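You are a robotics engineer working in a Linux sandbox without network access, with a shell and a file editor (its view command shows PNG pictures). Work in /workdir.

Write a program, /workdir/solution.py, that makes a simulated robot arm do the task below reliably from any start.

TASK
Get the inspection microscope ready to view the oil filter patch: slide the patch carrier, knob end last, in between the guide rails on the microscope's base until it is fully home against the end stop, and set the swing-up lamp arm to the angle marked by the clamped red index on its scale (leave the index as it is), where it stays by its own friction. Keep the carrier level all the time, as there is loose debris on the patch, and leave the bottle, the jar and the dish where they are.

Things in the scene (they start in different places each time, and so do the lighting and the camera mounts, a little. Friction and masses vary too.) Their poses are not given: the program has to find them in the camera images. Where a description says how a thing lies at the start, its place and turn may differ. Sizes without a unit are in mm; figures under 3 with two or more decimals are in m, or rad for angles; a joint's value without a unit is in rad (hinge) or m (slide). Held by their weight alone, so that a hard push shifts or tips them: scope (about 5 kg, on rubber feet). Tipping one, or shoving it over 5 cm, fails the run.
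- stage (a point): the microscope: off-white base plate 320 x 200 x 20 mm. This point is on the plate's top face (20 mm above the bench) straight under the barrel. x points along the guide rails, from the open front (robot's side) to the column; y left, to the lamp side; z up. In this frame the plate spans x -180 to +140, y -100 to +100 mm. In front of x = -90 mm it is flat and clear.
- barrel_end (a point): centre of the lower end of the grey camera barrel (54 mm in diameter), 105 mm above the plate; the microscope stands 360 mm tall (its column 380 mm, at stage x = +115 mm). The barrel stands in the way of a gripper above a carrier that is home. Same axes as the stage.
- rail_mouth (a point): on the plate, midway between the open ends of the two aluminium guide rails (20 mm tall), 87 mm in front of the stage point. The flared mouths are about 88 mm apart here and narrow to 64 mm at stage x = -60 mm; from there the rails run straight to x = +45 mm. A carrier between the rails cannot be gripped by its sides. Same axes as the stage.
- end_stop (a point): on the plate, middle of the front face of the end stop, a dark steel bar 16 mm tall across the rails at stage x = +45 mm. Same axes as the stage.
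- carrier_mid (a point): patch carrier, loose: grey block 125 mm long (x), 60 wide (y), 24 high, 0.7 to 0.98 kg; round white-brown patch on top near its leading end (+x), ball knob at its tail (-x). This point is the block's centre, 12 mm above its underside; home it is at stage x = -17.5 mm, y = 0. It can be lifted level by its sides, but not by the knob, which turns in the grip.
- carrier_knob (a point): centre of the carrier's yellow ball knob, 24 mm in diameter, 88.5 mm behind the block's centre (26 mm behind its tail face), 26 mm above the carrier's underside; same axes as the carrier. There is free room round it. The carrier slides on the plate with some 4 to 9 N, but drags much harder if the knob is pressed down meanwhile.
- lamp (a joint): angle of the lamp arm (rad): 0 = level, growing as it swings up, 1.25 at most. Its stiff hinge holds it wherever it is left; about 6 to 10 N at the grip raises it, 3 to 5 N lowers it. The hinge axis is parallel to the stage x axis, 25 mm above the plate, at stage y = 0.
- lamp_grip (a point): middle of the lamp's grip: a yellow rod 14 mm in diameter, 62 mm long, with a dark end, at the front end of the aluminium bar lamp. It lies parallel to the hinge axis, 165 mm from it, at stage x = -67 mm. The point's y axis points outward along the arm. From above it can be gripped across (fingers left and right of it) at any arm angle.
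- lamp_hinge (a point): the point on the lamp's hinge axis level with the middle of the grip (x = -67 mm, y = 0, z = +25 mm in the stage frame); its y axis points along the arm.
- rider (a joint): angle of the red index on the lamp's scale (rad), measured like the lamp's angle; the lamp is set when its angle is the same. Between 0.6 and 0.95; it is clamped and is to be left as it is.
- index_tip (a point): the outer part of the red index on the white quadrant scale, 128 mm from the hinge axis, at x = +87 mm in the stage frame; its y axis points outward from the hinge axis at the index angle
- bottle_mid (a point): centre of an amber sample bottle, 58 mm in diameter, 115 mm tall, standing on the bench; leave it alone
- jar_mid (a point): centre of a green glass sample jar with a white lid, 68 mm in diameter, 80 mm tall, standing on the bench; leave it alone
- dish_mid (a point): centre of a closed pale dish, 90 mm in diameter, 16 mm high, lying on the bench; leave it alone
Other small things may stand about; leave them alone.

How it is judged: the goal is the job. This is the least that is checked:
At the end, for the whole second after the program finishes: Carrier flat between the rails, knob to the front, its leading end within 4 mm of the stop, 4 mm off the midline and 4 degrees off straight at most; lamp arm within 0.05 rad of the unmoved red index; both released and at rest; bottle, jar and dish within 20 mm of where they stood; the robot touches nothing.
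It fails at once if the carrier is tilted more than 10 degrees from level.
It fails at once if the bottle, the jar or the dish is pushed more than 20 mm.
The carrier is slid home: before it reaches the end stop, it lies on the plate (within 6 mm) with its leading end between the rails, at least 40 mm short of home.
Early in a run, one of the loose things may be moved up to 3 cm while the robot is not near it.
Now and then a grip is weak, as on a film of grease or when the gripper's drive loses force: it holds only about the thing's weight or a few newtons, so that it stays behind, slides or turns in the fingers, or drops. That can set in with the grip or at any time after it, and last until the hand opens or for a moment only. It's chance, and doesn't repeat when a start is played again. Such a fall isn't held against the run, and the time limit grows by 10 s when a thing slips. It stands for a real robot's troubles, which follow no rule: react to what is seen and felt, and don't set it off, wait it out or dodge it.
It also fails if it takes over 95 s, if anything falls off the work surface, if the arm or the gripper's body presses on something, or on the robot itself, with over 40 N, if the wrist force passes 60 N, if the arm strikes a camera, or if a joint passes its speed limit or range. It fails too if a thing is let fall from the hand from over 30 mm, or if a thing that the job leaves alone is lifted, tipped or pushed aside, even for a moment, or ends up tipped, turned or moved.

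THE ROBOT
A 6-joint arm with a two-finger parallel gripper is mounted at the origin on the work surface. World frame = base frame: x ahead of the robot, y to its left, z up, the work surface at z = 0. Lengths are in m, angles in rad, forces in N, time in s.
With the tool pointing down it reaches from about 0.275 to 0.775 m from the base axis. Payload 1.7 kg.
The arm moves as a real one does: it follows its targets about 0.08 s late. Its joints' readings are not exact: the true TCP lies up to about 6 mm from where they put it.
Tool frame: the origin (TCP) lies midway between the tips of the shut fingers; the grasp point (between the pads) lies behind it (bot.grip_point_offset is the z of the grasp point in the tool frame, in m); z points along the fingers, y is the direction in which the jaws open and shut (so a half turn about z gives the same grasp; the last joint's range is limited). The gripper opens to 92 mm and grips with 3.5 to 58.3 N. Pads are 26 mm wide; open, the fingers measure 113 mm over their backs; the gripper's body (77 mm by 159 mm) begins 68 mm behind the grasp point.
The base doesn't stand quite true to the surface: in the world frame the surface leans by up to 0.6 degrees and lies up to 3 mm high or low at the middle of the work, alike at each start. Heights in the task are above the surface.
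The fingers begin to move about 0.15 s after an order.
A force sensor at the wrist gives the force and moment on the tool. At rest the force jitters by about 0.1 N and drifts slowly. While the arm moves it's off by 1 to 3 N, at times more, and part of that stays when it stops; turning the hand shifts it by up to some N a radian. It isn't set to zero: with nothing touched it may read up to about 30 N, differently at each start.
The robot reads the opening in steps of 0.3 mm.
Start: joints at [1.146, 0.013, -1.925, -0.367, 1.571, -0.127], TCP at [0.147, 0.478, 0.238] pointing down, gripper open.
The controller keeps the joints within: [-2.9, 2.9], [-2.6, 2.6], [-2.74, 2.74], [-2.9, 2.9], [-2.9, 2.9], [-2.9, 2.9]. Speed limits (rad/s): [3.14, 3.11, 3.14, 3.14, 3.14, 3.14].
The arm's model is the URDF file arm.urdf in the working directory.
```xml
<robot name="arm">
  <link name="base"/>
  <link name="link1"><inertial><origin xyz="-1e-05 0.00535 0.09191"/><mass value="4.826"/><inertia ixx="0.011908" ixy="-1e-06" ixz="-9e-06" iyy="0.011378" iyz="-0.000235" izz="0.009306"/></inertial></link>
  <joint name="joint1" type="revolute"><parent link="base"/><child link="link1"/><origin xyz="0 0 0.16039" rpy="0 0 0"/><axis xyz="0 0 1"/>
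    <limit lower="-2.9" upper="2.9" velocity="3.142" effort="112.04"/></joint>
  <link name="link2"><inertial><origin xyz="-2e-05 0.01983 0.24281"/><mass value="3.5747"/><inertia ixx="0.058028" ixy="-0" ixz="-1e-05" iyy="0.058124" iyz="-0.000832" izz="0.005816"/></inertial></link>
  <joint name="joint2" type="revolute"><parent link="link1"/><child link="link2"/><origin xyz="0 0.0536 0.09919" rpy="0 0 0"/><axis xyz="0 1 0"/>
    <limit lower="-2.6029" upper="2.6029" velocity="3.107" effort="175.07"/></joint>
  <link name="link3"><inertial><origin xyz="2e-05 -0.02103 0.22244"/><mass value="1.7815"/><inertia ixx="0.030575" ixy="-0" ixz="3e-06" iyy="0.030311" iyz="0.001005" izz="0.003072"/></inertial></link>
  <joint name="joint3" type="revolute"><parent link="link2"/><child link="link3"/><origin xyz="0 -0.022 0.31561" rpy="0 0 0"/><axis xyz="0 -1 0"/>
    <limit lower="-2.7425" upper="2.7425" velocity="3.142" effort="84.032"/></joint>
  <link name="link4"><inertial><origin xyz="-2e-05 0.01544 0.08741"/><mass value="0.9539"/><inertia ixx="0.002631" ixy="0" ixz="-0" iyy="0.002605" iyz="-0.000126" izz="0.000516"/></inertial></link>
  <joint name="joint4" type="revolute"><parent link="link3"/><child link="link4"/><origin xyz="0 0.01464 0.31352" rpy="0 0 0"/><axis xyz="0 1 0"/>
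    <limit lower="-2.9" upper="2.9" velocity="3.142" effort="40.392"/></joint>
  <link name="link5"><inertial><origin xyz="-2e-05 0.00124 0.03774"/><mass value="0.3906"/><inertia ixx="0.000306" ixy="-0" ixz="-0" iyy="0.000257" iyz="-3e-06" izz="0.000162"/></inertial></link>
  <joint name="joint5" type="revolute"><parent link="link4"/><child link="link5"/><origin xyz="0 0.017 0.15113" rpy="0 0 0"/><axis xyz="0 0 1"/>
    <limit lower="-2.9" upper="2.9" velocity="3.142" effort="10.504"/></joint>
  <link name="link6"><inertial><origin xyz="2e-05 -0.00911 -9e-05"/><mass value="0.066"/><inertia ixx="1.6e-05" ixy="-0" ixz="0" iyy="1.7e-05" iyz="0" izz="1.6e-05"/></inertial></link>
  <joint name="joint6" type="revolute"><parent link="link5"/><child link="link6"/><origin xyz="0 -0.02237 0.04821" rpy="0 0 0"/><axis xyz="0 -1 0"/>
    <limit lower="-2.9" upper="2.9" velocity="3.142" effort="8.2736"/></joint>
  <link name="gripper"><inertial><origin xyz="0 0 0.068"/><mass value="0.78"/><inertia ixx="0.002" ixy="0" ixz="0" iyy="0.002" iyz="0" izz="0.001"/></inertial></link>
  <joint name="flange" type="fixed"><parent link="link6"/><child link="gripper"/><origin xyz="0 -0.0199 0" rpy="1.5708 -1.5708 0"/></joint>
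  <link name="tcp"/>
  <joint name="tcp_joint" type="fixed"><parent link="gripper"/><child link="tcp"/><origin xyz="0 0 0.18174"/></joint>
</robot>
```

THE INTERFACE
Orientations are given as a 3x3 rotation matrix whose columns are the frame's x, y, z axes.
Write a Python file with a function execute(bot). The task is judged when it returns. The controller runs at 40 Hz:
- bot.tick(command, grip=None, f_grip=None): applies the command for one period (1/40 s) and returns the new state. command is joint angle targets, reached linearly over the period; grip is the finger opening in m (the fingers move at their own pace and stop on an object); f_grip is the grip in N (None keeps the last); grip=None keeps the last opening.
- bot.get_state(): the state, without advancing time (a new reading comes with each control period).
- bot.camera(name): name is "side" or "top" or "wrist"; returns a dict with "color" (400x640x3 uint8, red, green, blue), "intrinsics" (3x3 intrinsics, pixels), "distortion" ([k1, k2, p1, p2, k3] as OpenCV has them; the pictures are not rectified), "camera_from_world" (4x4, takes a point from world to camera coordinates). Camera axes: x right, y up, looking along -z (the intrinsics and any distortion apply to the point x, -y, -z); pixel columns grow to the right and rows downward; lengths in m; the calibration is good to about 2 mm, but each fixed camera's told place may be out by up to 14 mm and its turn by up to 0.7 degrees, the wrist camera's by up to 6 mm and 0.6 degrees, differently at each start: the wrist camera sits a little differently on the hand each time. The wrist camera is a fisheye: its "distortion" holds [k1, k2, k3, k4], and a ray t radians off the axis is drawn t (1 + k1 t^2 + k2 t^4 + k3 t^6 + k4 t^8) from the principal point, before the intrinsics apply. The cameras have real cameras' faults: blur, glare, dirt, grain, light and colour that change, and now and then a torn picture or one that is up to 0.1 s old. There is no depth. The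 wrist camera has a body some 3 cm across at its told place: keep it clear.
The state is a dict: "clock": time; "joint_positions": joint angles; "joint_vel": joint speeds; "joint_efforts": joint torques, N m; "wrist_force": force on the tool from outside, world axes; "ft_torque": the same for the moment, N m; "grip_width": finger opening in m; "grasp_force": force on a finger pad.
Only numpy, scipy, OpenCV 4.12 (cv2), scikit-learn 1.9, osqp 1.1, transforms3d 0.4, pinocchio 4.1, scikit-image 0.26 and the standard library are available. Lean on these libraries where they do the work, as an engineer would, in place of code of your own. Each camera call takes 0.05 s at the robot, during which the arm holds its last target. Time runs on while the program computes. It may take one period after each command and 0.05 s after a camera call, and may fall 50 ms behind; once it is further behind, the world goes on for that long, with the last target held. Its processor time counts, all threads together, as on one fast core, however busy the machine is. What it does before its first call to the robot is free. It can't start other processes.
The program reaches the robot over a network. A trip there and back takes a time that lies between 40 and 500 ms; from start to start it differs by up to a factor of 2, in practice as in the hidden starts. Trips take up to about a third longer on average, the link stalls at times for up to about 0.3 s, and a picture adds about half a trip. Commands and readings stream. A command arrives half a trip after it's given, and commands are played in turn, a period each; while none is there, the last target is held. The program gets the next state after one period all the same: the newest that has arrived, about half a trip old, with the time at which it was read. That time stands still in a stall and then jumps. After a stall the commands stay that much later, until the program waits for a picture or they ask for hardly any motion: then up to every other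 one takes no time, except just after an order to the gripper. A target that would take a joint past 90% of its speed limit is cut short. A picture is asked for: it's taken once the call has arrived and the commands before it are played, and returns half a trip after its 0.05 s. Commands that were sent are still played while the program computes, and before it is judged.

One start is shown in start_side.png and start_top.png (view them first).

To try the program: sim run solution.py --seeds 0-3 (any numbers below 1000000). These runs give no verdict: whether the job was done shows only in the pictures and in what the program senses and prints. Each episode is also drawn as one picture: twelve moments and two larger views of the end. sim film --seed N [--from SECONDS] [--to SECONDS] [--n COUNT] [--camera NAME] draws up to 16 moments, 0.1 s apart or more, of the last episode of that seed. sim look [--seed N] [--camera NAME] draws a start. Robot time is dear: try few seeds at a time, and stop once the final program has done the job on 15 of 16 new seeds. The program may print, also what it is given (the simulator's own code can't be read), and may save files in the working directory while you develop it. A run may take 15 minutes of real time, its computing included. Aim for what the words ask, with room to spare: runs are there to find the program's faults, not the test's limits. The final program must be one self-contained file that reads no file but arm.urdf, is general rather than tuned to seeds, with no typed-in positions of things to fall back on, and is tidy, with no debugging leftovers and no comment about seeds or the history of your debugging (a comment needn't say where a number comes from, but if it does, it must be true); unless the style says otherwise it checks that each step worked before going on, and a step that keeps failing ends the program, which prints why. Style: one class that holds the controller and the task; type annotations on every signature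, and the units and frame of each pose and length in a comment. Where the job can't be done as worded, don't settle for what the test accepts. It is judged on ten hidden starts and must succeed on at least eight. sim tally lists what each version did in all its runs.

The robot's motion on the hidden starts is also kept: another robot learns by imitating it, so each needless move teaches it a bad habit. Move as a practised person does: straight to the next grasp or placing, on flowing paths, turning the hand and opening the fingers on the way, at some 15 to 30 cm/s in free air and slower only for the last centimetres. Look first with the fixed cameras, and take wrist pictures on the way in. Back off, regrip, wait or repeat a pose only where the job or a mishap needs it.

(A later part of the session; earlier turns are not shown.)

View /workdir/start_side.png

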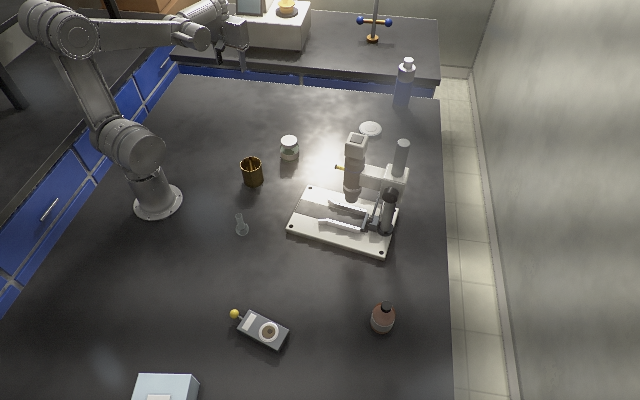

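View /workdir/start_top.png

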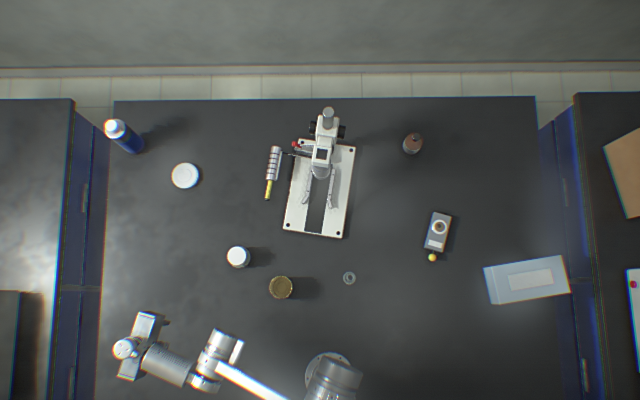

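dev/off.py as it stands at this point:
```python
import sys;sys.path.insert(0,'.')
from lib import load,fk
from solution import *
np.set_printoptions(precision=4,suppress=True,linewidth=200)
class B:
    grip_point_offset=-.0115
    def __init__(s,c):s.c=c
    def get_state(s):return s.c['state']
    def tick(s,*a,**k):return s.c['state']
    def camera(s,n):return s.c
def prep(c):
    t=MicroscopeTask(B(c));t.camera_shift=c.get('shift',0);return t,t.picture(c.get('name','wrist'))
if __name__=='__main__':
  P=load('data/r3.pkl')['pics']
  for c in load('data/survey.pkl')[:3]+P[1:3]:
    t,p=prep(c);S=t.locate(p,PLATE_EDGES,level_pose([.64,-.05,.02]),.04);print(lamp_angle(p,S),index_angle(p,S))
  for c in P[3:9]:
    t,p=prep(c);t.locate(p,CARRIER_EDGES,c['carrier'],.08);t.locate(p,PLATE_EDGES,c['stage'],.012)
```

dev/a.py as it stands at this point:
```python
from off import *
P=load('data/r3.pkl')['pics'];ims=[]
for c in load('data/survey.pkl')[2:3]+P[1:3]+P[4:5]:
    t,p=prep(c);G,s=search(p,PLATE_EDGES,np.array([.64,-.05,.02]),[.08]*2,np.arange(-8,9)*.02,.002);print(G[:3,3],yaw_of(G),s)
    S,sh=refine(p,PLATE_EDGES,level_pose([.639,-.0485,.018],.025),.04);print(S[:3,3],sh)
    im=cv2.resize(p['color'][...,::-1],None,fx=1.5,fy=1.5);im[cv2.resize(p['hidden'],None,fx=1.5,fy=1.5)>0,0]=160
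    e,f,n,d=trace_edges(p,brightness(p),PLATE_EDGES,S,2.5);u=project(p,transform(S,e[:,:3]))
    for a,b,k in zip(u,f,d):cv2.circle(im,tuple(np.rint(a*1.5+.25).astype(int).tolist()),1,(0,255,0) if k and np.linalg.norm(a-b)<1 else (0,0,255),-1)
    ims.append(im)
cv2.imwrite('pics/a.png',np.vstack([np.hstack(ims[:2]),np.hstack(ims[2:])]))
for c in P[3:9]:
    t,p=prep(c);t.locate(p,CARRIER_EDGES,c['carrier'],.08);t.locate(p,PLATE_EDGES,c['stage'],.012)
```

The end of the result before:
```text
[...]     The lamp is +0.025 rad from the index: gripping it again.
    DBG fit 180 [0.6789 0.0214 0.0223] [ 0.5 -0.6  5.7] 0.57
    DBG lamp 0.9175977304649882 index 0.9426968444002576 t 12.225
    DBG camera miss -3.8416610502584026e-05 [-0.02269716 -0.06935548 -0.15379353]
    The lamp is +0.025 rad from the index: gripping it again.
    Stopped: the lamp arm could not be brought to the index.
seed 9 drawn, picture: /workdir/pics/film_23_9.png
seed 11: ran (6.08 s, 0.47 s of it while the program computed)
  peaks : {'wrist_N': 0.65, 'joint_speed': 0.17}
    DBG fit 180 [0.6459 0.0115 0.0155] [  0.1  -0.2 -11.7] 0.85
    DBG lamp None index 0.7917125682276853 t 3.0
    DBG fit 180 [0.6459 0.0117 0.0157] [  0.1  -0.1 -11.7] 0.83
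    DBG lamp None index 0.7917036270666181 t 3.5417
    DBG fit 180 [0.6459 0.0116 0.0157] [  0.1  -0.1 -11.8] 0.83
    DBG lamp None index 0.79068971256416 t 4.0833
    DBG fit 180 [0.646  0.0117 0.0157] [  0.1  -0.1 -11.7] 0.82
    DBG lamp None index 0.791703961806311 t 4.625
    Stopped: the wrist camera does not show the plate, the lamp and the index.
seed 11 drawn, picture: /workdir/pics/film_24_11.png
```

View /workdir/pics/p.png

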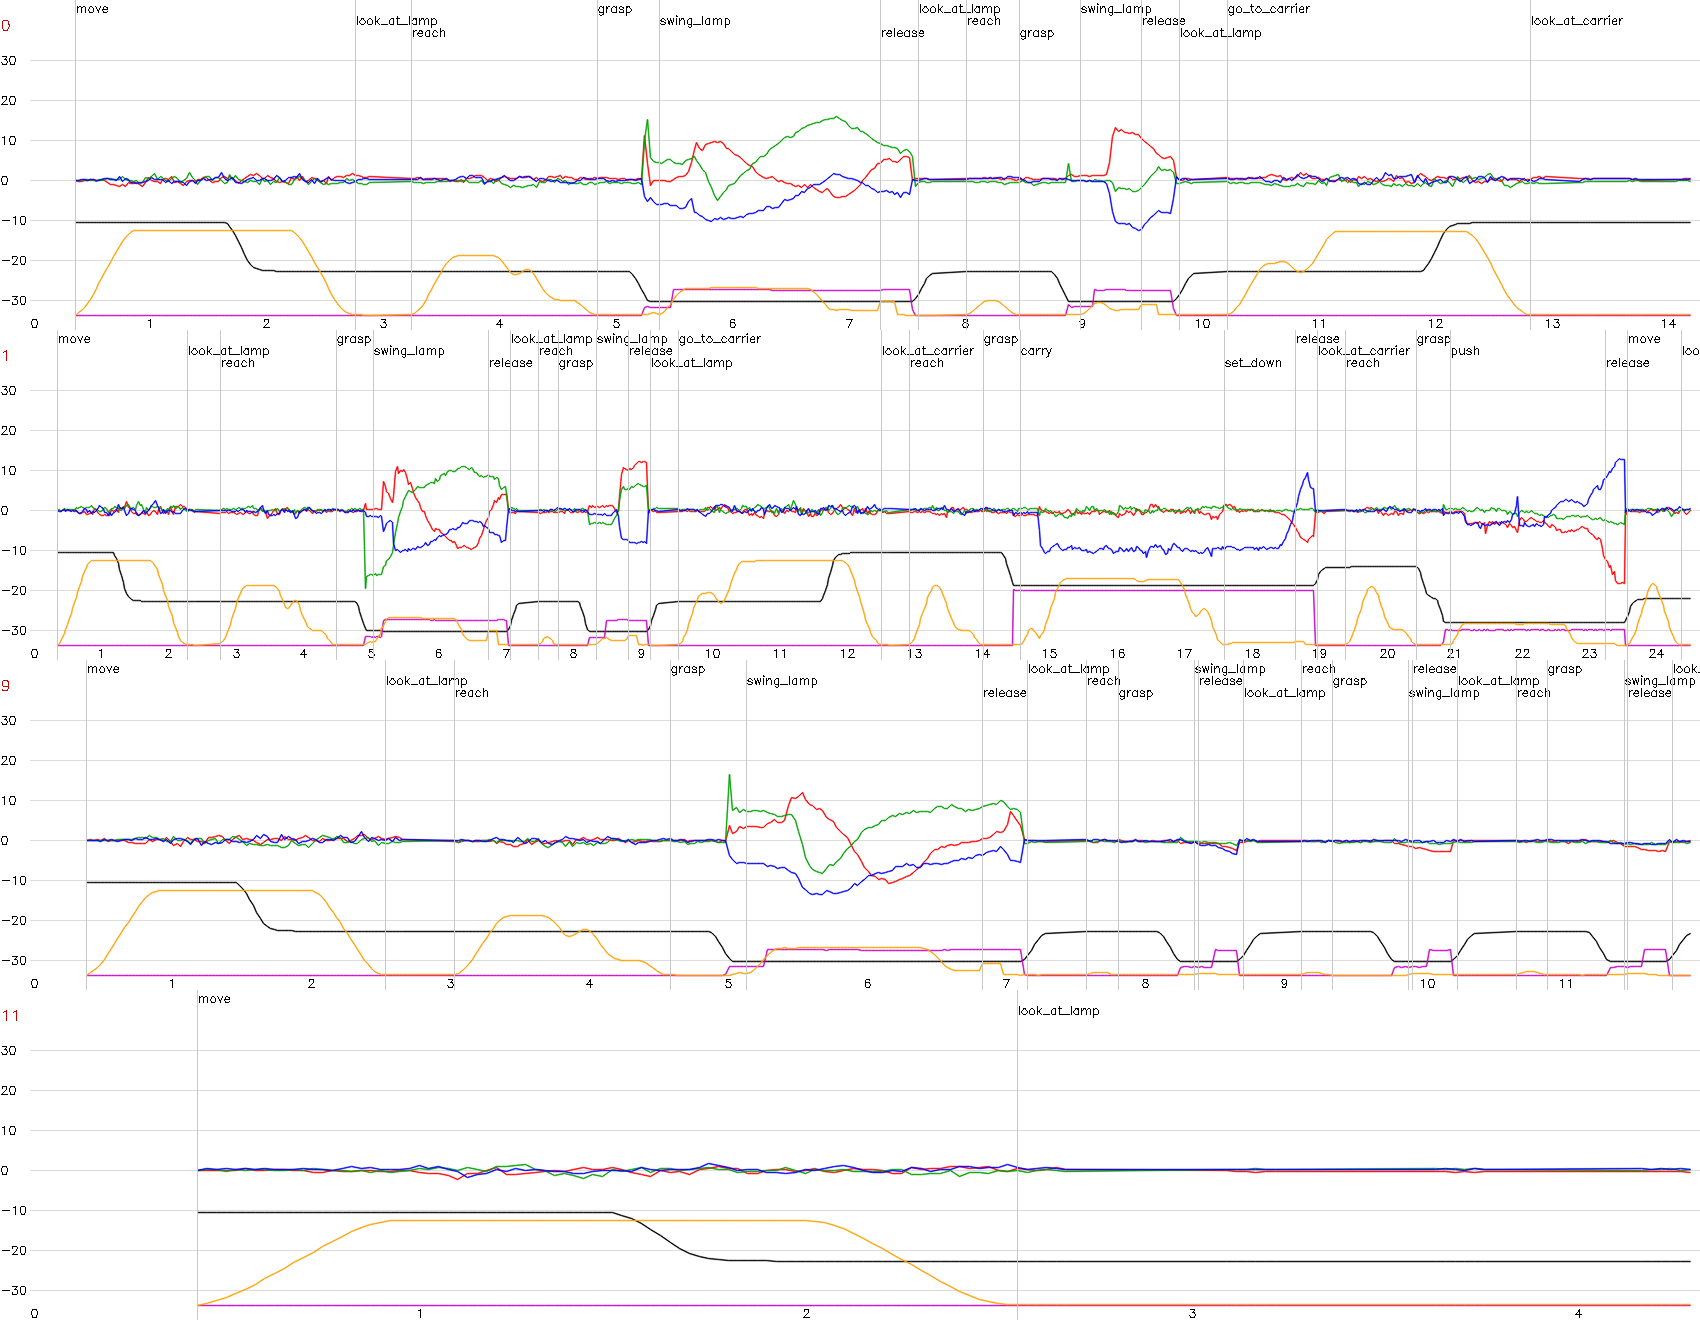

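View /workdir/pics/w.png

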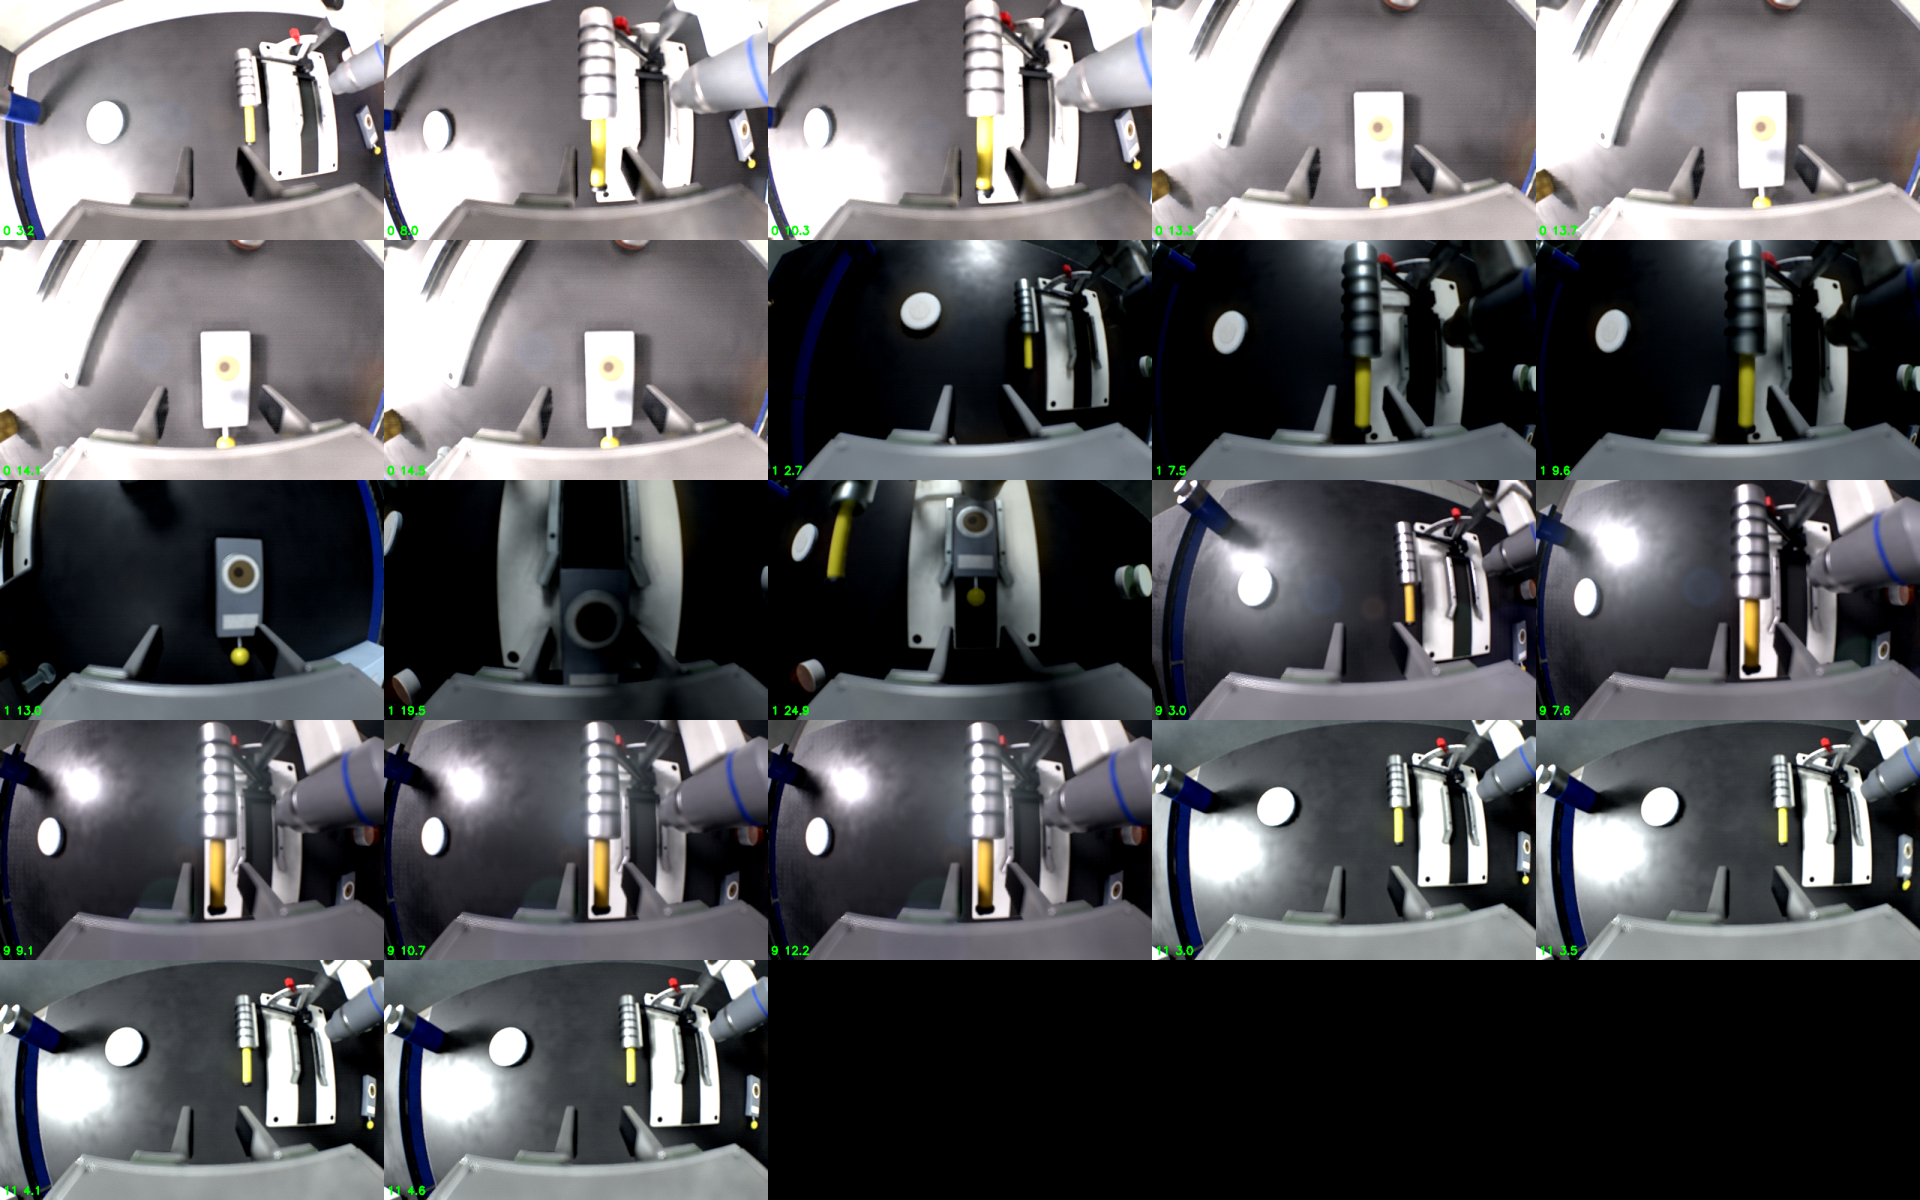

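```bash
cd /workdir; cat > dev/a.py <<'E'
from off import *
import builtins
for sd in [3,0,1,9,11]:
    L=load(f'data/r{sd}.pkl');P=[c for c in L['pics'] if c['name']=='wrist']
    t,p=prep(P[0]);S=t.locate(p,PLATE_EDGES,P[0]['stage'],.05);a0=lamp_angle(p,S);ix=index_angle(p,S)
    r,g,b=chroma(p);an=np.arange(-.3,.5,.04)
    print(sd,'eye',np.linalg.inv(p['camera_from_world']@S)[:3,3],(100*sample(np.minimum(r,g)-b,project(p,transform(S,on_arc(np.linspace(-.09,-.04,20),.165,an[:,None])))).mean(1)).astype(int))
    if a0 is None:continue
    T=[l for l in L['ticks'] if l[3]['clock']<P[1]['state']['clock'] and l[3]['grasp_force']>3]
    h=[transform(np.linalg.inv(S),transform(fk(l[3]['joint_positions']),(0,0,-.0115))) for l in ([l for l in T if 'swing' in l[4]][0],T[-2])]
    e=on_arc(-.072,.165,a0)+h[1]-h[0]
    t,p=prep(P[1]);S2=t.locate(p,PLATE_EDGES,S,.002);a1=lamp_angle(p,S2)
    print('  a0 %.3f idx %.3f felt atan %.3f acos %.3f seen %.3f (L1 stage %.3f)'%(a0,ix,np.arctan2(e[2]-.025,e[1]),np.arccos(e[1]/.165),a1,lamp_angle(p,S)),'rod-hand start',on_arc(-.072,.165,a0)-h[0],'end',transform(np.linalg.inv(S)@S2,on_arc(-.072,.165,a1))-h[1])
E
python dev/a.py | grep -v DBG
```

```text
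3 eye [-0.1253  0.2309  0.3466] [-11 -11 -11 -11 -11 -11 -11 -11 -11 -11  -4  25  36  40  40  45  37  -3 -11  -7]
  a0 0.262 idx 0.707 felt atan 0.712 acos 0.708 seen 0.716 (L1 stage 0.717) rod-hand start [-0.0001 -0.0005  0.0071] end [-0.0006 -0.0012  0.009 ]
0 eye [-0.1079  0.2723  0.3471] [14 16 19 24 26 23 19 14 11 15 25 33 15 -1 -2 -1 -1 -4  0  0]
  a0 0.120 idx 0.834 felt atan 0.829 acos 0.776 seen 0.776 (L1 stage 0.775) rod-hand start [ 0.0006 -0.0017  0.0024] end [-0.0014 -0.0017 -0.0125]
1 eye [-0.1366  0.2833  0.3482] [  0   0   0   0   0   0   1  29  59  62  61  60  53  20  -4  -2   0   0 -12  -4]
  a0 0.113 idx 0.774 felt atan 0.771 acos 0.754 seen 0.743 (L1 stage 0.740) rod-hand start [-0.0001  0.0026  0.0026] end [-0.0018  0.004  -0.0034]
9 eye [-0.1052  0.2681  0.3447] [-8 -8 -8 -8 -8 -8 -8 -8 -8 -8  1 30 38 39 40 30 -5 -6 -8 -3]
  a0 0.229 idx 0.943 felt atan 0.936 acos 0.923 seen 0.919 (L1 stage 0.920) rod-hand start [ 0.0004 -0.0026  0.0024] end [ 0.0002 -0.0019 -0.0006]
11 eye [-0.1478  0.259   0.3502] [24 23 25 30 34 36 34 30 27 28 36 47 44 12 -3 -5 -3 -2 -3 -6]
```

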